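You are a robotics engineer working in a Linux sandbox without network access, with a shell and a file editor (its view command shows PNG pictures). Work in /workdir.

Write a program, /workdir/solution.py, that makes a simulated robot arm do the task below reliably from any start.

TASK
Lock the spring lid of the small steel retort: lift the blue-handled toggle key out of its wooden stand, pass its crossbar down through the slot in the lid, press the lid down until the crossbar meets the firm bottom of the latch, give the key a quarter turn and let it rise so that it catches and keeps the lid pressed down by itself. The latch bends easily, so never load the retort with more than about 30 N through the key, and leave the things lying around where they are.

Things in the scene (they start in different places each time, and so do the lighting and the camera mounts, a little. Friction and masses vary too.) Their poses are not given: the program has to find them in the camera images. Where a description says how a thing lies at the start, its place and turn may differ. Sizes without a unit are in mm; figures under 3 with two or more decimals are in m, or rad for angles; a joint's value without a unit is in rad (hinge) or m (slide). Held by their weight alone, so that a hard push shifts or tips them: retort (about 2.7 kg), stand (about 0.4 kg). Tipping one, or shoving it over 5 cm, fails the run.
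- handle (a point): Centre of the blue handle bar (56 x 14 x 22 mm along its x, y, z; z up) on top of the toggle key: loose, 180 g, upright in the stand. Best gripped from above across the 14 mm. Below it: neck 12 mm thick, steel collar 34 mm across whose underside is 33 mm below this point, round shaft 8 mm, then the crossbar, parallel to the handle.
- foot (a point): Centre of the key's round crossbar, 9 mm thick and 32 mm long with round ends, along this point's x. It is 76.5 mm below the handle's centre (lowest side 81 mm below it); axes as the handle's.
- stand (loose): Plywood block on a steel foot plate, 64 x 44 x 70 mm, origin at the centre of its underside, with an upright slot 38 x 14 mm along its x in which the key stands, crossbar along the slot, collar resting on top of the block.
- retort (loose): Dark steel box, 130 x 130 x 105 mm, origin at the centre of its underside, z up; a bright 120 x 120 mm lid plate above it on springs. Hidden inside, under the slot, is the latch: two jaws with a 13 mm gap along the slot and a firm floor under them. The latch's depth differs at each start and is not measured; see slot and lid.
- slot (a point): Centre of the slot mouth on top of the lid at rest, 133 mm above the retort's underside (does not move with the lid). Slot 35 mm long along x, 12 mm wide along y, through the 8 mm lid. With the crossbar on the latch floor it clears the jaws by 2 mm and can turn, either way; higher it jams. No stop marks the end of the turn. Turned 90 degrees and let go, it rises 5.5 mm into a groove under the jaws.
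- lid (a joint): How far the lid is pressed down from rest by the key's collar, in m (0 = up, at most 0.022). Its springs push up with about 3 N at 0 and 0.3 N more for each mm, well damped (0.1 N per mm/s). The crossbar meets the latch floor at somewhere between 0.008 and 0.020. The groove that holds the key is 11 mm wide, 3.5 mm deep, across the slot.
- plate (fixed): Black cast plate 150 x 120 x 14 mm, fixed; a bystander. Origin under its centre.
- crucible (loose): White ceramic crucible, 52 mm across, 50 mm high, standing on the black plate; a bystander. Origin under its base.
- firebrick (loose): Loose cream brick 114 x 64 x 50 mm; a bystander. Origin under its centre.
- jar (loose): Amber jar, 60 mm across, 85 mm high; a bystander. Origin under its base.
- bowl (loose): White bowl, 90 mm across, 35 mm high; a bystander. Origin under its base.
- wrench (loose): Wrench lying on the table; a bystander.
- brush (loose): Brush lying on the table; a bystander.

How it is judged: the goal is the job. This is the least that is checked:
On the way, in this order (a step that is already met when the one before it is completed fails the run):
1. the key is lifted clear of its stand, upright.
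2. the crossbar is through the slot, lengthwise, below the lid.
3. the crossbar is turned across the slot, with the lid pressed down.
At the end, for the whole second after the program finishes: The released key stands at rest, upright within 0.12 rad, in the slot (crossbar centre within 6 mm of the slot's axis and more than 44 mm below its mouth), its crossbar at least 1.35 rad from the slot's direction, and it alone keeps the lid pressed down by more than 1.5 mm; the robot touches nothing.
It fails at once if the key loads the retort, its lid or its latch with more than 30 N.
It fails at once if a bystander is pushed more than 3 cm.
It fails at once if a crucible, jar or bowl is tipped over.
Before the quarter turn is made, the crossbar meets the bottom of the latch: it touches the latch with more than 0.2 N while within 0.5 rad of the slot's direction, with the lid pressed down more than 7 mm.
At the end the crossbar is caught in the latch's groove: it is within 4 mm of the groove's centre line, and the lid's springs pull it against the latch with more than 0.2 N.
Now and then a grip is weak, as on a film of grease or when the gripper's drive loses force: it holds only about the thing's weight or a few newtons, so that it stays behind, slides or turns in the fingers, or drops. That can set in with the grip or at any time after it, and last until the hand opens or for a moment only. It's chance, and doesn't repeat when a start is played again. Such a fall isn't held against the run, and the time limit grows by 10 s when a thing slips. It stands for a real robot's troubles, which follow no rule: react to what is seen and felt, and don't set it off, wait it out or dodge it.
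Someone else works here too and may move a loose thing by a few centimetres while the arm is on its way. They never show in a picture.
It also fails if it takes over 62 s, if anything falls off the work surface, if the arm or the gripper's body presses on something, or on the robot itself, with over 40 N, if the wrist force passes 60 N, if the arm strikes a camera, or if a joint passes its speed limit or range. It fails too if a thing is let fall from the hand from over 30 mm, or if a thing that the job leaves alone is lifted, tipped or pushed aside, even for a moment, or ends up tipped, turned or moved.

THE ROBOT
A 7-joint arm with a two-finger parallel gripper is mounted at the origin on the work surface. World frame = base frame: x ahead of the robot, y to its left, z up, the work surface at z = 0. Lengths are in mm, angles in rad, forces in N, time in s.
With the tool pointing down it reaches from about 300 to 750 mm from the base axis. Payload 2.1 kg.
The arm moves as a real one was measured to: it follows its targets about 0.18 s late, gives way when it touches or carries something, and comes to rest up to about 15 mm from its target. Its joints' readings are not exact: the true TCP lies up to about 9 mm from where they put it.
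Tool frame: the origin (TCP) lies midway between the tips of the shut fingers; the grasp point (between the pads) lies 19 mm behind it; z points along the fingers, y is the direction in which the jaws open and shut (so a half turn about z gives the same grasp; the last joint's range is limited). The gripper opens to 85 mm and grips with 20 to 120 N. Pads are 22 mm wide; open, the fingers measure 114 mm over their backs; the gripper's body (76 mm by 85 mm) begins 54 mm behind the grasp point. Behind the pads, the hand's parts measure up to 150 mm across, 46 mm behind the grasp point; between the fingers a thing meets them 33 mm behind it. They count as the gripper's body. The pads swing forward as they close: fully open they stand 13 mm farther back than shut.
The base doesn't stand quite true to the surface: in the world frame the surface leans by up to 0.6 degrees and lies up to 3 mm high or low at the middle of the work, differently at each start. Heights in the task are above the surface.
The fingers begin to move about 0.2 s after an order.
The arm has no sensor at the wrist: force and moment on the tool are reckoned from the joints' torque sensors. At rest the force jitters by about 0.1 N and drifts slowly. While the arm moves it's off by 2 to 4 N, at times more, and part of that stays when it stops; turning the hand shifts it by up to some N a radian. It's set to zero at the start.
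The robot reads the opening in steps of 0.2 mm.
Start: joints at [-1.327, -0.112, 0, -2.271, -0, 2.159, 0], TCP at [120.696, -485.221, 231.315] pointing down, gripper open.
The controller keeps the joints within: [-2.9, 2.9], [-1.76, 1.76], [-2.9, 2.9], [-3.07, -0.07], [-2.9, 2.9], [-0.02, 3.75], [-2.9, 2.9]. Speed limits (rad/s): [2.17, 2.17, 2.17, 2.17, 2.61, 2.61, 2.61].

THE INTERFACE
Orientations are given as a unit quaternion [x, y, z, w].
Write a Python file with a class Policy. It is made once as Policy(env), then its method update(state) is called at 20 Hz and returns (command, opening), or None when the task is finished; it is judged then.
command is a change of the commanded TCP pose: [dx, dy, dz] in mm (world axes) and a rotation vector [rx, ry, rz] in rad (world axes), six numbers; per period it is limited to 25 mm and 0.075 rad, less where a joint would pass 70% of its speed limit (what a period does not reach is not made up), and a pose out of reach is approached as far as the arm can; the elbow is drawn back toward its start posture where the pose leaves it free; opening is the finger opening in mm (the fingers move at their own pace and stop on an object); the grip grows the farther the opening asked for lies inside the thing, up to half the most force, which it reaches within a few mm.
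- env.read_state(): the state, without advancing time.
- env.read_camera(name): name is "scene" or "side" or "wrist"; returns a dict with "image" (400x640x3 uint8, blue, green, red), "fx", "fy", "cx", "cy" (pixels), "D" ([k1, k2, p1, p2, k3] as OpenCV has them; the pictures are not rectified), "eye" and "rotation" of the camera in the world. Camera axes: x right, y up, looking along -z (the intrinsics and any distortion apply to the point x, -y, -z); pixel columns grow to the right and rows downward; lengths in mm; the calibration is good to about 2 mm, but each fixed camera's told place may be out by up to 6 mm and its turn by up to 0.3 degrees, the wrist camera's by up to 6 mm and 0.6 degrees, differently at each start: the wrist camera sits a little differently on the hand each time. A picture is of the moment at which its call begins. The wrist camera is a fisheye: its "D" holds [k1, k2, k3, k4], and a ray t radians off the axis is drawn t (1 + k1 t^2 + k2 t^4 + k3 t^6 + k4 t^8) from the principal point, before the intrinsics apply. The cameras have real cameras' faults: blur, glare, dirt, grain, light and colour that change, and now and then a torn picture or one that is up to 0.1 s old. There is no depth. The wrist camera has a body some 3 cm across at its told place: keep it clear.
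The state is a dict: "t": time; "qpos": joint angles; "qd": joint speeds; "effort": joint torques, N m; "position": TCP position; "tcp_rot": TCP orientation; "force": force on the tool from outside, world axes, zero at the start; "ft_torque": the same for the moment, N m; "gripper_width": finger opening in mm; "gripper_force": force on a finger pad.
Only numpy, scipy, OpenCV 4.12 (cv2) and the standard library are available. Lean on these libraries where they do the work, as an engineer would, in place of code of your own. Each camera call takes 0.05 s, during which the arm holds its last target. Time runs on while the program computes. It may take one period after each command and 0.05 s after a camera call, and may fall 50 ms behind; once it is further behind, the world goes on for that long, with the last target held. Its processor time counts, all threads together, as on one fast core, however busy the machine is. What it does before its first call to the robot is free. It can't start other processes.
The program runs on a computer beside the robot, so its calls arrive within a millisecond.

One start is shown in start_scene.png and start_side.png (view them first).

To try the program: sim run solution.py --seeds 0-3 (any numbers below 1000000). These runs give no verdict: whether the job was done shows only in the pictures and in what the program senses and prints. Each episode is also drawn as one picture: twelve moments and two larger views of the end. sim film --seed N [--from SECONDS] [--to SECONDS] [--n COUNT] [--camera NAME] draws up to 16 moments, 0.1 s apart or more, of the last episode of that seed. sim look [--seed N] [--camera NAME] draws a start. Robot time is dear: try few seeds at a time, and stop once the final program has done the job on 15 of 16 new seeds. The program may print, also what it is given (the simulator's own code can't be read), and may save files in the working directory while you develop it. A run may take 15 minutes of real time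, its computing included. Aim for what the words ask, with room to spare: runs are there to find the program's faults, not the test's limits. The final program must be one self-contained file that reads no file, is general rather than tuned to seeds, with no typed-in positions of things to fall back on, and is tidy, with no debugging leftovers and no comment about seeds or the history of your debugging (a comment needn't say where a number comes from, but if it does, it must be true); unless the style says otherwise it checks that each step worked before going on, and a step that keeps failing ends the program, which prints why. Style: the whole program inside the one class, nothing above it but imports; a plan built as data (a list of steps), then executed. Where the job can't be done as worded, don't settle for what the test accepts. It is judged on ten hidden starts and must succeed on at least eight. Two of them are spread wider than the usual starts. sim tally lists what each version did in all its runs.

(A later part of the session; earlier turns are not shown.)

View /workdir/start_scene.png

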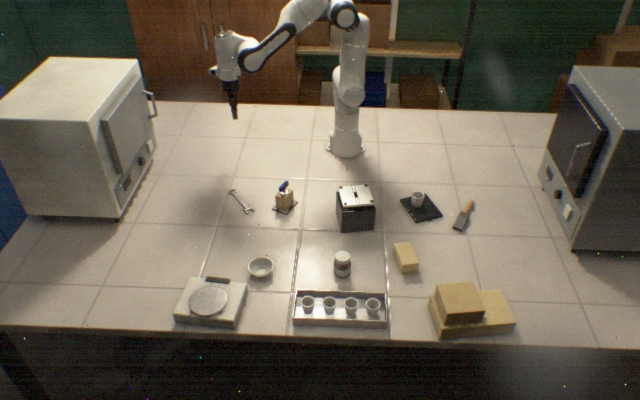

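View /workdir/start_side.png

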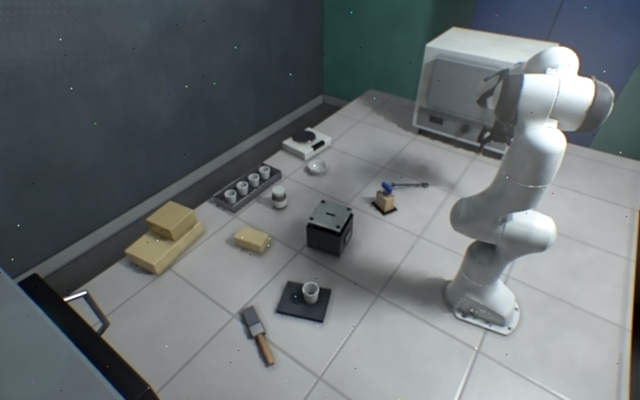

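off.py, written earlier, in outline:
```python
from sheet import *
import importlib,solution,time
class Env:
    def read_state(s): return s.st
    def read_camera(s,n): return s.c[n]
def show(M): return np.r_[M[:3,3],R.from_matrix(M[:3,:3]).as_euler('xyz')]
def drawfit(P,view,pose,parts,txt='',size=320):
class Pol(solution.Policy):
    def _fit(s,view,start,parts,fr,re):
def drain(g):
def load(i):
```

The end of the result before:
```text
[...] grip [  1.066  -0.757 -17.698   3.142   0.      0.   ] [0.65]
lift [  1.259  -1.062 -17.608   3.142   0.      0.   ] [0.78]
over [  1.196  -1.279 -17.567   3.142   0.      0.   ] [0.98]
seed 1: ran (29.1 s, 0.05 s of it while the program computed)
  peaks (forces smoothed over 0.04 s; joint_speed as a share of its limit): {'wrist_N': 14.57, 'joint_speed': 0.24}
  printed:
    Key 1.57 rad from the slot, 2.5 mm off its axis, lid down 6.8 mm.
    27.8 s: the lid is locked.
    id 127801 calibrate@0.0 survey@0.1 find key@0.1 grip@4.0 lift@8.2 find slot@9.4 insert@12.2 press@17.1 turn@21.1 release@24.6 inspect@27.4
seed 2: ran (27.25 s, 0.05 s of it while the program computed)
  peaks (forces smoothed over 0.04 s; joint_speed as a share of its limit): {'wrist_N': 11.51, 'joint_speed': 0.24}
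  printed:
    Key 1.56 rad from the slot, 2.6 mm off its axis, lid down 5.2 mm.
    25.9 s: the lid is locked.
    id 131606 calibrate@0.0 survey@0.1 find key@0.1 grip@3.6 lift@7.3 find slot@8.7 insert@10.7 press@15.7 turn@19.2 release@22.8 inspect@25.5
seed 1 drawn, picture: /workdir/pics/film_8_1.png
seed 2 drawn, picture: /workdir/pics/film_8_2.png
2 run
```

```bash
cd /workdir; cat > rv.py <<'E'
from off import *
import sys
def review(ids,steps,out='m.png',nc=6):
    ims=[]
    for i in ids:
        L,pics=load(i);e=Env();P=Pol(e)
        for tag,c,st,mem in pics:
            if len(c['D'])!=4 or tag not in steps: continue
            e.c={'wrist':c};e.st=st;P._sense(st);P.__dict__.update(mem);v=P._view('wrist');g=P._gray(v)
            if P.grasp is not None:
                parts=[P.Part(g,P.handle_body,60,0),P.Part(g,P.crossbar_body,30,0,lambda p,e:p[:,0]<-8)]
                ims.append(drawfit(P,v,v.hand@P.grasp,parts,f"{i} {tag} {st['t']:.1f}"))
            else: ims.append(drawfit(P,v,P.key,[P.Part(g,P.handle_body,60,0)],f"{i} {tag} {st['t']:.1f}"))
    sheet(ims,nc,out)
if __name__=='__main__': review(sys.argv[1].split(','),sys.argv[2].split(','))
E
python3 rv.py 127801,131606 "lift,find slot,insert,inspect"; python3 -c "
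from off import *
trace(127801,4,28,3)"
```

View /workdir/m.png

View /workdir/pics/film_8_1.png

```text
 4.15 grip      z 184.3 e[-3.5  3.   5.9] cz -5.9 w85.0 g0 tz0.54 F[ 1.5  6.3 -0.9]
 4.30 grip      z 183.1 e[-4.2  3.4 22.5] cz-22.5 w85.0 g0 tz0.50 F[0.8 6.2 0.6]
 4.45 grip      z 174.6 e[-5.6  3.9 32.1] cz-32.1 w85.0 g0 tz0.35 F[1.6 3.6 0.4]
 4.60 grip      z 157.6 e[-4.1  3.1 32.9] cz-32.9 w85.0 g0 tz0.39 F[1.2 4.5 1.6]
 4.75 grip      z 137.6 e[-2.   1.6 18.4] cz-18.4 w85.0 g0 tz0.46 F[2.4 5.3 1.3]
 4.90 grip      z 122.4 e[-1.   0.4  3.2] cz  1.6 w85.0 g0 tz0.45 F[ 1.3  5.3 -0.1]
 5.05 grip      z 119.4 e[-0.  -0.   0.3] cz  6.8 w85.0 g0 tz0.48 F[1.3 5.6 0.4]
 5.20 grip      z 122.5 e[ 2.  -0.1  3.3] cz  0.5 w85.0 g0 tz0.55 F[2.2 6.2 1.1]
 5.35 grip      z 123.4 e[ 1.6 -1.4  4.2] cz -3.6 w85.0 g0 tz0.49 F[1.9 5.5 0.5]
 5.50 grip      z 122.2 e[ 0.6 -1.1  3. ] cz -3.6 w85.0 g0 tz0.41 F[1.5 4.5 0.5]
 5.65 grip      z 120.6 e[0.3 0.7 1.5] cz -2.1 w85.0 g0 tz0.41 F[ 0.3  5.1 -0.3]
 5.80 grip      z 119.9 e[0.4 0.6 3.2] cz -3.3 w85.0 g0 tz0.36 F[1.3 4.3 0.8]
 6.00 grip      z 119.6 e[-0.2 -1.4 17.6] cz-17.7 w85.0 g0 tz0.37 F[-0.6  4.6  1. ]
 6.15 grip      z 114.7 e[-0.9 -1.2 27.5] cz-27.5 w85.0 g0 tz0.44 F[0.7 5.4 0.9]
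 6.30 grip      z 101.4 e[-1.  -0.  16.6] cz-16.6 w85.0 g0 tz0.49 F[ 1.   6.  -0.1]
 6.45 grip      z  88.6 e[-1.   0.4  3.8] cz -2.5 w85.0 g0 tz0.51 F[ 2.3  5.7 -0.1]
 6.60 grip      z  85.6 e[ 0.2 -0.1  0.8] cz  2.2 w85.0 g0 tz0.53 F[ 3.2  5.6 -0. ]
 6.75 grip      z  86.0 e[ 1.3 -0.7  1.3] cz  0.8 w85.0 g0 tz0.46 F[2.  5.5 0.6]
 6.90 grip      z  86.0 e[ 1.2 -0.9  1.3] cz  0.2 w85.0 g0 tz0.55 F[2.3 6.  0.3]
 7.05 grip      z  86.0 e[ 1.3 -0.6  1.2] cz -0.5 w85.0 g0 tz0.52 F[3.6 5.3 0.2]
 7.20 grip      z  85.9 e[ 1.3 -0.3  1.1] cz -0.1 w85.0 g0 tz0.44 foot[-198.3 -301.1 -105.5] a[-0.    -0.    -0.528] F[-0.5 -0.7  0. ]
 7.40 grip      z  85.5 e[ 0.8 -0.5  0.7] cz  0.3 w85.0 g0 tz0.40 foot[-198.8 -300.9 -105.9] a[ 0.     0.001 -0.528] F[-0.9 -0.9  0.5]
 7.55 grip      z  85.4 e[ 0.8 -0.4  0.7] cz  0.3 w72.8 g0 tz0.39 foot[-198.8 -300.9 -105.9] a[ 0.     0.001 -0.529] F[-1.8 -0.8  0.3]
 7.70 grip      z  85.4 e[ 0.8 -0.3  0.6] cz  0.4 w51.1 g0 tz0.43 foot[-198.8 -300.8 -106. ] a[ 0.     0.001 -0.529] F[-1.2 -0.7  0.2]
 7.85 grip      z  85.3 e[ 0.8 -0.3  0.6] cz  0.4 w27.7 g0 tz0.43 foot[-198.8 -300.8 -106. ] a[ 0.     0.001 -0.529] F[-1.1 -0.5  0.7]
 8.00 grip      z  85.8 e[ 1.  -0.4  1. ] cz -0.1 w13.1 g60 tz0.42 foot[-198.6 -301.  -105.6] a[ 0.     0.    -0.529] F[ 1.  -1.5 -0.3]
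 8.15 lift      z  85.5 e[ 0.7 -0.3 -0.3] cz  1.0 w13.1 g61 tz0.44 foot[-199.  -301.  -105.9] a[-0.001  0.001 -0.53 ] F[-0.5 -0.6  2. ]
 8.30 lift      z  85.5 e[ 0.7 -0.3 -9. ] cz  9.4 w13.1 g61 tz0.42 foot[-199.  -301.  -105.9] a[-0.001  0.001 -0.53 ] F[-0.3 -1.   1.8]
 8.45 lift      z  86.0 e[  0.9  -0.4 -25.6] cz 25.8 w13.1 g61 tz0.45 foot[-199.  -301.3 -105.3] a[-0.004  0.001 -0.53 ] F[-0.7 -0.4 -2.3]
 8.60 lift      z  92.8 e[  1.1  -0.8 -37.9] cz 38.0 w13.1 g61 tz0.51 foot[-199.  -302.1  -98.5] a[-0.007 -0.001 -0.529] F[-1.4  0.7 -3.4]
 8.75 lift      z 110.1 e[  0.4  -0.9 -39.7] cz 39.7 w13.1 g61 tz0.51 foot[-199.7 -301.9  -81.3] a[-0.01  -0.    -0.529] F[-1.3  0.7 -3.1]
 8.90 lift      z 132.1 e[  0.2  -0.9 -36.7] cz 36.7 w13.1 g61 tz0.35 foot[-200.  -302.   -59.2] a[-0.012 -0.001 -0.53 ] F[-1.5 -1.1 -2.5]
 9.05 lift      z 153.0 e[ -0.2  -0.8 -34.9] cz 34.9 w13.1 g61 tz0.55 foot[-200.3 -301.8  -38.3] a[-0.013 -0.001 -0.531] F[ 0.2  0.4 -1.8]
 9.20 lift      z 172.0 e[ -0.5  -0.8 -33. ] cz 33.0 w13.1 g61 tz0.49 foot[-200.7 -301.7  -19.4] a[-0.014 -0.001 -0.532] F[-0.7  0.2 -2.2]
 9.35 lift      z 189.9 e[ -0.7  -0.9 -23.9] cz 23.9 w13.1 g61 tz0.49 foot[-200.9 -301.7   -1.5] a[-0.015 -0.    -0.533] F[-1.2  0.1 -2.1]
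 9.55 find slot z 206.4 e[-1.6 -4.2 -8.3] cz  8.3 w13.1 g61 tz0.54 foot[-199.9 -301.3   14.8] a[-0.015 -0.001 -0.535] F[-0.8  0.7 -1.7]
 9.70 find slot z 209.0 e[ -4.5 -16.6  -5.8] cz  5.8 w13.1 g61 tz0.54 foot[-199.3 -300.4   17.4] a[-0.015 -0.    -0.533] F[-0.7  0.1 -1.7]
 9.85 find slot z 208.8 e[ -7.1 -33.6  -6.1] cz  6.1 w13.1 g61 tz0.39 foot[-194.2 -295.3   17.2] a[-0.015  0.001 -0.522] F[-2.3 -1.8 -2.8]
10.00 find slot z 208.8 e[ -7.2 -49.8  -6.2] cz  6.2 w13.1 g61 tz0.50 foot[-180.8 -283.    17.2] a[-0.013  0.001 -0.495] F[-0.8 -1.1 -2.5]
10.15 find slot z 208.9 e[ -4.1 -55.3  -6.2] cz  6.2 w13.1 g61 tz0.52 foot[-158.9 -260.8   17.3] a[-0.008  0.    -0.449] F[-0.2 -0.7 -1.9]
10.30 find slot z 209.1 e[ -2.  -52.8  -6.1] cz  6.1 w13.1 g61 tz0.55 foot[-134.6 -230.6   17.5] a[-0.001  0.    -0.393] F[-0.4  0.2 -4.1]
10.45 find slot z 209.8 e[ -1.8 -49.7  -5.6] cz  5.6 w13.1 g61 tz0.53 foot[-112.  -199.1   18.2] a[ 0.005  0.    -0.336] F[-0.7  0.8 -1.3]
10.60 find slot z 210.3 e[ -2.6 -48.1  -5.2] cz  5.2 w13.1 g60 tz0.61 foot[ -90.7 -168.6   18.7] a[ 0.011 -0.002 -0.285] F[-0.1  1.2 -4.1]
10.75 find slot z 210.7 e[ -4.5 -46.9  -5. ] cz  5.0 w13.1 g60 tz0.45 foot[ -70.7 -138.1   19.1] a[ 0.016 -0.004 -0.236] F[-2.1 -0.4 -3.1]
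10.90 find slot z 211.1 e[ -8.4 -45.7  -4.7] cz  4.7 w13.1 g60 tz0.49 foot[ -52.5 -106.8   19.5] a[ 0.02  -0.006 -0.187] F[-1.8  0.1 -2.8]
11.05 find slot z 211.6 e[-14.  -45.   -4.3] cz  4.3 w13.1 g60 tz0.51 foot[-36.5 -75.8  20. ] a[ 0.019 -0.006 -0.136] F[-1.5  0.4 -1.9]
11.20 find slot z 212.9 e[-16.6 -37.8  -3.1] cz  3.1 w13.1 g60 tz0.41 foot[-19.4 -46.2  21.3] a[ 0.017 -0.008 -0.086] F[-3.3 -0.6 -2.7]
11.35 find slot z 213.6 e[-15.3 -23.8  -2.5] cz  2.5 w13.1 g60 tz0.50 foot[ -2.2 -20.1  22. ] a[ 0.016 -0.009 -0.042] F[-1.   1.2 -4.1]
11.50 find slot z 213.1 e[-12.1  -8.7  -3. ] cz  3.0 w13.1 g60 tz0.53 foot[11.  -2.  21.5] a[ 0.016 -0.009 -0.01 ] F[-1.8  1.9 -2. ]
11.65 find slot z 212.2 e[-8.6  2.9 -3.9] cz  3.9 w13.1 g60 tz0.43 foot[18.9  7.2 20.7] a[ 0.018 -0.01   0.006] F[-1.8  0.8 -2.8]
11.80 find slot z 211.8 e[-6.6  4.9 -4.3] cz  4.3 w13.1 g60 tz0.49 foot[21.5  8.2 20.3] a[ 0.018 -0.009  0.008] F[-3.1  0.8 -3.8]
11.95 find slot z 212.0 e[-5.6  2.4 -4.1] cz  4.1 w13.1 g60 tz0.46 foot[21.4  5.3 20.4] a[ 0.015 -0.009  0.005] F[-1.9  0.3 -2.8]
12.10 find slot z 212.2 e[-5.2  0.9 -3.9] cz  3.9 w13.1 g60 tz0.46 foot[21.1  3.6 20.6] a[ 0.011 -0.008  0.003] F[-2.   0.2 -2.1]
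12.35 insert    z 212.1 e[2.  4.8 0.1] cz -0.1 w13.1 g60 tz0.48 foot[22.8  5.6 20. ] a[ 0.007 -0.006 -0.02 ] F[-2.1  0.5 -1.8]
12.50 insert    z 211.8 e[11.   8.8  5.1] cz -5.1 w13.1 g60 tz0.58 foot[22.2  4.2 19.7] a[ 0.005 -0.005 -0.022] F[-2.4  2.  -0.4]
12.65 insert    z 207.2 e[15.1  8.8  4.6] cz -4.6 w13.1 g60 tz0.64 foot[17.2  1.8 15.1] a[ 0.005  0.004 -0.027] F[-2.6  2.6 -1. ]
12.80 insert    z 199.2 e[10.1  3.9 -3.4] cz  3.4 w13.1 g60 tz0.55 foot[10.1 -0.5  7.1] a[ 0.004  0.012 -0.026] F[-2.4  1.5 -3.7]
12.95 insert    z 196.0 e[ 6.8  1.1 -6.5] cz 17.0 w13.1 g60 tz0.54 foot[ 5.8 -1.8  4. ] a[ 0.002  0.014 -0.023] F[-1.4  1.3 -3.5]
13.10 insert    z 201.5 e[ 4.6  0.6 -1.1] cz  9.8 w13.1 g60 tz0.61 foot[ 4.2 -1.6  9.4] a[-0.004  0.004 -0.005] F[-2.7  1.7 -3.3]
13.25 insert    z 208.3 e[0.9 0.4 5.7] cz -4.0 w13.1 g60 tz0.67 foot[ 1.  -0.6 16.2] a[-0.008 -0.001 -0.   ] F[-1.   3.1 -1.2]
13.40 insert    z 206.6 e[-1.9  0.   4.1] cz -4.3 w13.1 g60 tz0.45 foot[-1.8  0.6 14.6] a[-0.004  0.002 -0.002] F[-1.7  0.3 -1.3]
13.55 insert    z 202.6 e[-3.3 -1.2  0.1] cz  1.8 w13.1 g60 tz0.63 foot[-3.7  0.3 10.6] a[-0.002  0.003 -0.002] F[-1.1  2.3 -2.8]
13.70 insert    z 202.2 e[-2.7 -1.3 -0.4] cz  2.8 w13.1 g60 tz0.58 foot[-3.  -0.1 10.1] a[-0.002  0.001 -0.001] F[-1.8  1.7 -3. ]
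13.85 insert    z 202.2 e[-2.6  0.  -0.4] cz  3.0 w13.1 g60 tz0.64 foot[-2.3  1.  10.1] a[-0.001  0.    -0.   ] F[-1.6  2.7 -3.6]
14.00 insert    z 202.1 e[-2.6  0.5 -0.5] cz  3.4 w13.1 g60 tz0.63 foot[-2.2  1.5 10. ] a[-0.001  0.     0.   ] F[-2.1  2.4 -3.9]
14.15 insert    z 202.0 e[-2.6 -0.5 -0.6] cz  3.9 w13.1 g60 tz0.61 foot[-2.6  0.6  9.9] a[-0.001  0.    -0.   ] F[-2.1  2.1 -3.2]
14.30 insert    z 202.1 e[-2.4 -1.1 -0.5] cz  4.1 w13.1 g60 tz0.61 foot[-2.7  0.1 10. ] a[-0.    -0.    -0.001] F[-2.2  2.1 -3.1]
14.45 insert    z 202.8 e[-1.7 -0.3  0.3] cz  2.8 w13.1 g60 tz0.63 foot[-1.6  0.4 10.8] a[-0.001 -0.002 -0.   ] F[-3.4  2.  -3.6]
14.60 insert    z 203.3 e[-0.6  0.6  0.7] cz  1.7 w13.1 g60 tz0.65 foot[-0.1  0.7 11.2] a[-0.001 -0.003  0.   ] F[-1.9  2.6 -3.3]
14.75 insert    z 202.5 e[ 0.1  0.2 -0.1] cz  2.9 w13.1 g60 tz0.58 foot[ 0.4  0.1 10.4] a[-0.001 -0.003 -0.   ] F[-1.9  1.7 -2.7]
15.00 insert    z 201.8 e[ 0.8 -0.5 -0.4] cz  4.1 w13.1 g60 tz0.59 foot[ 0.6 -0.7  9.7] a[-0.002 -0.003  0.001] F[-0.5 -0.5  0.1]
15.15 insert    z 202.0 e[1.  0.  1.6] cz  1.6 w13.1 g60 tz0.50 foot[ 1.1 -0.3 10. ] a[-0.002 -0.003  0.001] F[-1.2 -1.7  0.8]
15.30 insert    z 201.6 e[0.8 0.5 4.2] cz -1.9 w13.1 g60 tz0.56 foot[1.1 0.2 9.6] a[-0.002 -0.003  0.001] F[-1.1 -0.8 -0.3]
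15.45 insert    z 199.4 e[0.4 0.2 6.3] cz -4.8 w13.1 g60 tz0.51 foot[0.4 0.2 7.4] a[-0.001  0.     0.001] F[ 0.6 -1.6  0.7]
15.60 insert    z 195.4 e[-0.4 -0.3  6.8] cz -5.5 w13.1 g60 tz0.49 foot[-0.8  0.2  3.4] a[0.001 0.006 0.001] F[-0.9 -1.9 -0.2]
15.75 insert    z 191.0 e[ 0.7 -0.   7.1] cz -5.6 w13.1 g60 tz0.65 foot[ 0.3 -0.1 -1. ] a[0.002 0.006 0.001] F[-1.6  0.2  0.6]
15.90 insert    z 187.0 e[2.5 0.7 7.6] cz -6.4 w13.1 g60 tz0.62 foot[ 2.4 -0.3 -5.1] a[0.001 0.003 0.001] F[-2.5 -0.6 -0.8]
16.05 insert    z 182.7 e[2.3 0.6 7.9] cz -7.2 w13.1 g60 tz0.55 foot[ 2.2 -0.3 -9.3] a[0.001 0.003 0.001] F[-1.4 -0.9  1.5]
16.20 insert    z 178.0 e[2.1 0.2 7.8] cz -7.2 w13.1 g60 tz0.53 foot[  2.   -0.7 -14.1] a[-0.001 -0.001  0.001] F[-1.  -1.1  1.3]
16.35 insert    z 173.0 e[ 0.8 -0.1  7.5] cz -6.6 w13.1 g60 tz0.46 foot[  0.6  -0.4 -19. ] a[-0.001 -0.     0.   ] F[-0.2 -2.   0.1]
16.50 insert    z 168.6 e[0.  0.1 7.6] cz -6.9 w13.1 g60 tz0.58 foot[  0.    0.1 -23.5] a[0.    0.001 0.   ] F[-0.4 -0.7  0.2]
16.65 insert    z 164.2 e[0.2 0.3 7.5] cz -7.1 w13.1 g60 tz0.64 foot[  0.3   0.2 -27.8] a[-0. -0.  0.] F[-0.8  0.1  1.2]
16.80 insert    z 159.5 e[0.2 0.1 5.8] cz -5.0 w13.1 g60 tz0.49 foot[  0.3  -0.  -32.6] a[-0. -0.  0.] F[-0.9 -1.7  1. ]
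16.95 insert    z 155.5 e[ 0.1 -0.1  3.5] cz -1.8 w13.1 g60 tz0.57 foot[  0.   -0.1 -36.6] a[0. 0. 0.] F[-1.2 -0.8  0. ]
17.10 press     z 153.5 e[ 0.1 -0.   2.6] cz -1.2 w13.1 g60 tz0.56 foot[  0.1  -0.1 -38.5] a[0. 0. 0.] F[-0.5 -0.8  0.6]
17.25 press     z 153.1 e[0.2 0.2 4. ] cz -2.6 w13.1 g60 tz0.62 foot[  0.3   0.1 -38.9] a[-0. -0.  0.] F[-0.6 -0.1  1.2]
17.40 press     z 152.1 e[-0.   0.1  4.7] cz -3.3 w13.1 g60 tz0.56 foot[  0.1   0.1 -40. ] a[-0.    -0.001  0.   ] F[-0.  -0.8  0.7]
17.55 press     z 150.2 e[-0.2 -0.1  4.7] cz -3.3 w13.1 g60 tz0.58 foot[ -0.2   0.  -41.8] a[0. 0. 0.] F[-0.5 -0.6  0.6]
17.70 press     z 148.2 e[-0.  -0.1  4.5] cz -3.1 w13.1 g60 tz0.63 foot[ -0.1  -0.1 -43.8] a[0. 0. 0.] F[-0.5  0.1 -0.4]
17.85 press     z 147.8 e[0.4 0.  5.9] cz -4.4 w13.1 g61 tz0.69 foot[  0.5  -0.2 -44.2] a[-0.    -0.001  0.   ] F[-0.2  0.9  3.4]
18.00 press     z 147.8 e[0.5 0.  7.7] cz -6.2 w13.1 g61 tz0.70 foot[  0.5  -0.2 -44.2] a[-0.    -0.001  0.   ] F[-0.5  0.7  3.8]
18.15 press     z 147.7 e[0.5 0.  9.4] cz -7.9 w13.1 g61 tz0.67 foot[  0.5  -0.2 -44.3] a[-0.    -0.002  0.   ] F[-0.3  0.2  4.4]
18.30 press     z 147.3 e[ 0.4  0.  10.7] cz -9.3 w13.1 g61 tz0.56 foot[  0.5  -0.2 -44.8] a[-0.001 -0.002  0.   ] F[ 0.1 -0.7  4.8]
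18.45 press     z 146.6 e[ 0.4  0.  11.8] cz-10.4 w13.1 g61 tz0.56 foot[  0.5  -0.2 -45.5] a[-0.001 -0.002  0.   ] F[-1.5 -0.9  5.3]
18.60 press     z 145.6 e[ 0.4  0.  12.6] cz-11.2 w13.1 g61 tz0.57 foot[  0.5  -0.2 -46.5] a[-0.001 -0.002  0.   ] F[-0.7 -1.   4.9]
18.75 press     z 144.5 e[ 0.4  0.  13.4] cz-11.9 w13.1 g61 tz0.48 foot[  0.4  -0.2 -47.5] a[-0.    -0.001  0.   ] F[ 0.5 -1.9  5. ]
18.90 press     z 143.4 e[ 0.4  0.  14. ] cz-12.6 w13.1 g61 tz0.43 foot[  0.4  -0.2 -48.7] a[-0.    -0.001  0.   ] F[ 0.1 -2.4  5.9]
19.05 press     z 142.3 e[ 0.3  0.  14.7] cz-13.3 w13.1 g61 tz0.40 foot[  0.4  -0.2 -49.8] a[-0.    -0.001  0.   ] F[ 0.3 -2.6  5.5]
19.20 press     z 141.1 e[ 0.3  0.  15.4] cz-14.0 w13.1 g61 tz0.44 foot[  0.4  -0.2 -50.9] a[-0.    -0.001  0.   ] F[-0.1 -2.4  7. ]
19.35 press     z 140.0 e[ 0.3  0.  16.1] cz-14.7 w13.1 g61 tz0.46 foot[  0.4  -0.1 -52. ] a[-0.    -0.001  0.   ] F[ 1.1 -1.6  6.3]
19.50 press     z 138.9 e[ 0.3  0.  16.7] cz-15.3 w13.1 g61 tz0.42 foot[  0.3  -0.1 -53.2] a[-0.    -0.001  0.   ] F[ 0.2 -2.6  7.2]
19.65 press     z 137.8 e[ 0.3  0.  17.4] cz-16.0 w13.1 g61 tz0.49 foot[  0.3  -0.1 -54.3] a[-0.    -0.001  0.   ] F[-0.5 -1.7  7.4]
19.80 press     z 136.8 e[ 0.3  0.  18.3] cz-16.8 w13.1 g62 tz0.47 foot[  0.4  -0.1 -55.2] a[-0.    -0.001  0.   ] F[-1.8 -2.6  8.6]
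19.95 press     z 136.8 e[ 0.3  0.  20. ] cz-18.6 w13.1 g62 tz0.45 foot[  0.3  -0.1 -55.3] a[-0.    -0.001  0.   ] F[-1.9 -2.7  9. ]
20.10 press     z 136.7 e[ 0.3  0.  21.8] cz-20.4 w13.1 g62 tz0.45 foot[  0.3  -0.1 -55.3] a[-0.    -0.001  0.   ] F[-2.  -2.8  9.3]
20.25 press     z 136.7 e[ 0.3  0.  23.6] cz-22.1 w13.1 g62 tz0.44 foot[  0.3  -0.1 -55.3] a[-0.    -0.001  0.   ] F[-2.2 -3.  10.5]
20.40 press     z 136.7 e[ 0.3  0.  25.3] cz-23.9 w13.1 g62 tz0.44 foot[  0.3  -0.1 -55.4] a[-0.    -0.001  0.   ] F[-2.6 -2.9 11.3]
20.55 press     z 136.6 e[ 0.3  0.  27.1] cz-25.6 w13.1 g62 tz0.43 foot[  0.3  -0.1 -55.4] a[-0.    -0.001  0.   ] F[-2.4 -2.9 12.3]
20.70 press     z 136.6 e[ 0.3  0.  28.8] cz-27.4 w13.1 g63 tz0.40 foot[  0.3  -0.1 -55.5] a[-0.    -0.001  0.   ] F[-2.7 -3.1 13.7]
20.85 press     z 136.5 e[ 0.3  0.  28.8] cz-27.4 w13.1 g63 tz0.39 foot[  0.3  -0.1 -55.5] a[-0.001 -0.001  0.   ] F[-3.  -3.4 14.4]
21.00 press     z 136.5 e[ 0.3  0.  28.8] cz-27.4 w13.1 g63 tz0.41 foot[  0.3  -0.1 -55.5] a[-0.001 -0.001  0.   ] F[-2.9 -3.5 14.5]
21.15 turn      z 136.5 e[ 0.3  0.  28.8] cz-27.4 w13.1 g63 tz0.39 foot[  0.3  -0.1 -55.5] a[-0.    -0.001  0.   ] F[-2.9 -3.5 14.2]
21.30 turn      z 136.5 e[ 0.3 -0.  28.8] cz-27.4 w13.1 g63 tz0.47 foot[  0.3  -0.1 -55.5] a[ 0.    -0.002 -0.001] F[-2.4 -2.5 14.6]
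21.45 turn      z 136.5 e[ 0.4 -0.1 28.8] cz-27.3 w13.1 g63 tz0.53 foot[  0.4  -0.1 -55.5] a[ 0.003 -0.003 -0.009] F[-2.1 -1.5 15.1]
21.60 turn      z 136.5 e[ 0.8 -0.3 28.8] cz-27.4 w13.1 g62 tz0.53 foot[  0.8  -0.4 -55.5] a[ 0.004 -0.004 -0.05 ] F[ 0.3 -1.6 14.4]
21.75 turn      z 136.5 e[ 1.1 -0.4 28.8] cz-27.4 w13.1 g62 tz0.60 foot[  0.9  -0.7 -55.5] a[ 0.    -0.003 -0.116] F[ 0.4 -1.2 13.9]
21.90 turn      z 136.5 e[ 1.2 -0.5 28.8] cz-27.4 w13.1 g62 tz0.49 foot[  0.9  -0.8 -55.5] a[-0.    -0.003 -0.191] F[-1.6 -2.7 14.8]
22.05 turn      z 136.5 e[ 1.3 -0.6 28.8] cz-27.4 w13.1 g62 tz0.57 foot[  1.   -0.9 -55.5] a[ 0.001 -0.003 -0.279] F[ 1.1 -2.2 13.9]
22.20 turn      z 136.5 e[ 1.4 -0.6 28.8] cz-27.4 w13.1 g62 tz0.39 foot[  1.1  -0.9 -55.5] a[ 0.    -0.003 -0.37 ] F[ 0.5 -4.3 13.4]
22.35 turn      z 136.5 e[ 1.4 -0.5 28.8] cz-27.4 w13.1 g62 tz0.54 foot[  1.1  -0.8 -55.5] a[-0.    -0.003 -0.462] F[ 0.9 -2.7 14.8]
22.50 turn      z 136.5 e[ 1.4 -0.4 28.8] cz-27.4 w13.1 g63 tz0.47 foot[  1.2  -0.7 -55.5] a[ 0.    -0.003 -0.554] F[ 0.8 -3.3 15.3]
22.65 turn      z 136.5 e[ 1.4 -0.3 28.8] cz-27.4 w13.1 g63 tz0.50 foot[  1.2  -0.6 -55.5] a[ 0.001 -0.003 -0.648] F[ 1.3 -3.4 14.4]
22.80 turn      z 136.5 e[ 1.4 -0.1 28.8] cz-27.3 w13.1 g63 tz0.44 foot[  1.3  -0.4 -55.5] a[ 0.001 -0.003 -0.742] F[ 1.4 -3.6 14.6]
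22.95 turn      z 136.5 e[ 1.3 -0.  28.8] cz-27.3 w13.1 g63 tz0.49 foot[  1.3  -0.3 -55.5] a[ 0.001 -0.003 -0.836] F[ 2.  -3.  15.5]
23.10 turn      z 136.5 e[ 1.3  0.1 28.8] cz-27.3 w13.1 g63 tz0.41 foot[  1.3  -0.2 -55.5] a[ 0.002 -0.003 -0.93 ] F[ 2.1 -4.6 14.9]
23.25 turn      z 136.5 e[ 1.2  0.2 28.7] cz-27.3 w13.1 g63 tz0.34 foot[  1.3  -0.1 -55.6] a[ 0.002 -0.002 -1.025] F[ 2.6 -6.1 14.6]
23.40 turn      z 136.5 e[ 1.2  0.2 28.7] cz-27.3 w13.1 g63 tz0.29 foot[  1.3  -0.1 -55.6] a[ 0.002 -0.002 -1.119] F[ 2.1 -5.9 13.6]
23.55 turn      z 136.5 e[ 1.2  0.3 28.7] cz-27.3 w13.1 g63 tz0.29 foot[  1.3  -0.1 -55.6] a[ 0.002 -0.002 -1.214] F[ 1.8 -5.1 14.5]
23.70 turn      z 136.5 e[ 1.1  0.3 28.7] cz-27.3 w13.1 g63 tz0.36 foot[  1.3  -0.1 -55.6] a[ 0.003 -0.002 -1.307] F[ 3.2 -5.8 14.9]
23.85 turn      z 136.5 e[ 1.   0.3 28.7] cz-27.3 w13.1 g63 tz0.29 foot[  1.2  -0.1 -55.6] a[ 0.002 -0.002 -1.389] F[ 3.  -7.6 15.5]
24.00 turn      z 136.4 e[ 0.9  0.3 28.7] cz-27.3 w13.1 g63 tz0.20 foot[  1.   -0.1 -55.6] a[ 0.002 -0.001 -1.454] F[ 1.5 -5.7 15.2]
24.15 turn      z 136.4 e[ 0.8  0.3 28.7] cz-27.2 w13.1 g63 tz0.08 foot[  1.   -0.1 -55.6] a[ 0.002 -0.001 -1.503] F[ 0.3 -6.1 17. ]
24.30 turn      z 136.4 e[ 0.8  0.3 28.6] cz-27.2 w13.1 g63 tz0.09 foot[  0.9  -0.1 -55.7] a[ 0.002 -0.001 -1.536] F[ 0.7 -6.5 16.9]
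24.45 turn      z 136.4 e[ 0.7  0.3 28.6] cz-27.2 w13.1 g63 tz0.08 foot[  0.9  -0.1 -55.7] a[ 0.001 -0.001 -1.553] F[ 0.4 -6.2 16.6]
24.60 release   z 136.4 e[ 0.7  0.3 26.6] cz-25.2 w13.1 g63 tz0.17 foot[  0.9  -0.1 -55.7] a[ 0.001 -0.001 -1.559] F[ 1.5 -6.2 16.2]
24.75 release   z 136.4 e[ 0.7  0.3 23.7] cz-22.2 w13.1 g63 tz0.18 foot[  0.9  -0.1 -55.6] a[ 0.001 -0.001 -1.56 ] F[ 2.2 -6.3 15.3]
24.90 release   z 136.5 e[ 0.6  0.4 20.7] cz-19.3 w13.1 g63 tz0.18 foot[  0.8   0.1 -55.6] a[ 0.002  0.001 -1.56 ] F[ 3.  -6.7 13.9]
25.05 release   z 136.5 e[ 0.5  0.4 17.8] cz-16.4 w13.1 g62 tz0.17 foot[  0.7   0.3 -55.5] a[ 0.002  0.003 -1.561] F[ 3.3 -7.  12.2]
25.20 release   z 136.6 e[-0.5  0.8 14.9] cz-13.4 w13.1 g62 tz0.17 foot[ -0.1   1.3 -55.4] a[ 0.     0.007 -1.561] F[ 3.  -6.4 12.6]
25.35 release   z 136.7 e[-1.6  1.3 12. ] cz-10.5 w13.1 g62 tz0.20 foot[ -1.    2.3 -55.3] a[-0.003  0.008 -1.558] F[ 3.3 -6.2  9.6]
25.50 release   z 136.8 e[-1.6  1.2  9.1] cz -7.6 w13.1 g62 tz0.18 foot[ -1.1   2.1 -55.2] a[-0.004  0.006 -1.554] F[ 2.7 -5.9  8.3]
25.65 release   z 136.9 e[-1.6  1.2  6.2] cz -4.7 w13.1 g62 tz0.19 foot[ -1.1   2.1 -55.1] a[-0.004  0.005 -1.554] F[ 3.  -5.6  6.6]
25.80 release   z 137.1 e[-1.6  1.1  3.4] cz -2.0 w13.1 g62 tz0.22 foot[ -1.2   2.  -54.9] a[-0.004  0.005 -1.556] F[ 3.  -5.2  6.1]
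25.95 release   z 138.1 e[-1.9  0.9  1.3] cz  0.1 w13.1 g61 tz0.25 foot[ -1.6   1.9 -54. ] a[-0.005  0.004 -1.556] F[ 3.  -4.8  5. ]
26.10 release   z 139.6 e[-2.   0.8 -0.2] cz  1.6 w13.1 g61 tz0.17 foot[ -1.8   1.8 -52.5] a[-0.005  0.004 -1.557] F[ 2.  -6.8  3.3]
26.25 release   z 141.2 e[-2.   0.8  0.5] cz  1.0 w13.1 g61 tz0.15 foot[ -1.8   1.8 -50.8] a[-0.004  0.004 -1.557] F[ 1.7 -5.3  2. ]
26.40 release   z 141.6 e[-2.   0.8  0.9] cz  0.5 w13.1 g61 tz0.14 foot[ -1.7   1.7 -50.4] a[-0.004  0.003 -1.558] F[ 2.4 -5.4  2.3]
26.55 release   z 141.6 e[-2.   0.8  0.9] cz  0.5 w13.1 g61 tz0.15 foot[ -1.7   1.8 -50.4] a[-0.004  0.003 -1.558] F[ 2.3 -6.   2.2]
26.70 release   z 141.2 e[-3.2  0.4  0.5] cz  0.9 w26.3 g0 tz0.14 foot[ -3.2   2.  -50.8] a[-0.008  0.005 -1.558] F[ 0.6 -6.   2.6]
26.85 release   z 140.9 e[-4.2 -0.3  0.1] cz  1.3 w48.8 g0 tz0.12 foot[ -4.6   1.8 -51.2] a[-0.012  0.006 -1.558] F[ 0.6 -6.9  2.9]
27.00 release   z 140.8 e[ -3.2  -0.4 -11.8] cz 12.5 w70.5 g0 tz0.14 F[ 1.7  0.9 -0.4]
27.15 release   z 142.7 e[ -1.4   0.6 -25.9] cz 26.3 w85.0 g0 tz0.11 F[ 1.5 -0.4 -2. ]
27.30 release   z 153.4 e[ -0.3   1.7 -30.3] cz 30.4 w85.0 g0 tz0.09 F[ 0.7  1.5 -1.9]
27.45 inspect   z 170.8 e[ -0.2   2.5 -15.1] cz 15.2 w85.0 g0 tz0.14 F[ 1.6  0.5 -1.5]
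27.60 inspect   z 183.1 e[-0.6  2.8 -2.8] cz  2.9 w85.0 g0 tz0.10 F[1.2 1.3 1.2]
27.75 inspect   z 184.7 e[-1.2  2.7 -1.1] cz  1.3 w85.0 g0 tz0.13 F[1.2 1.8 0.4]
```

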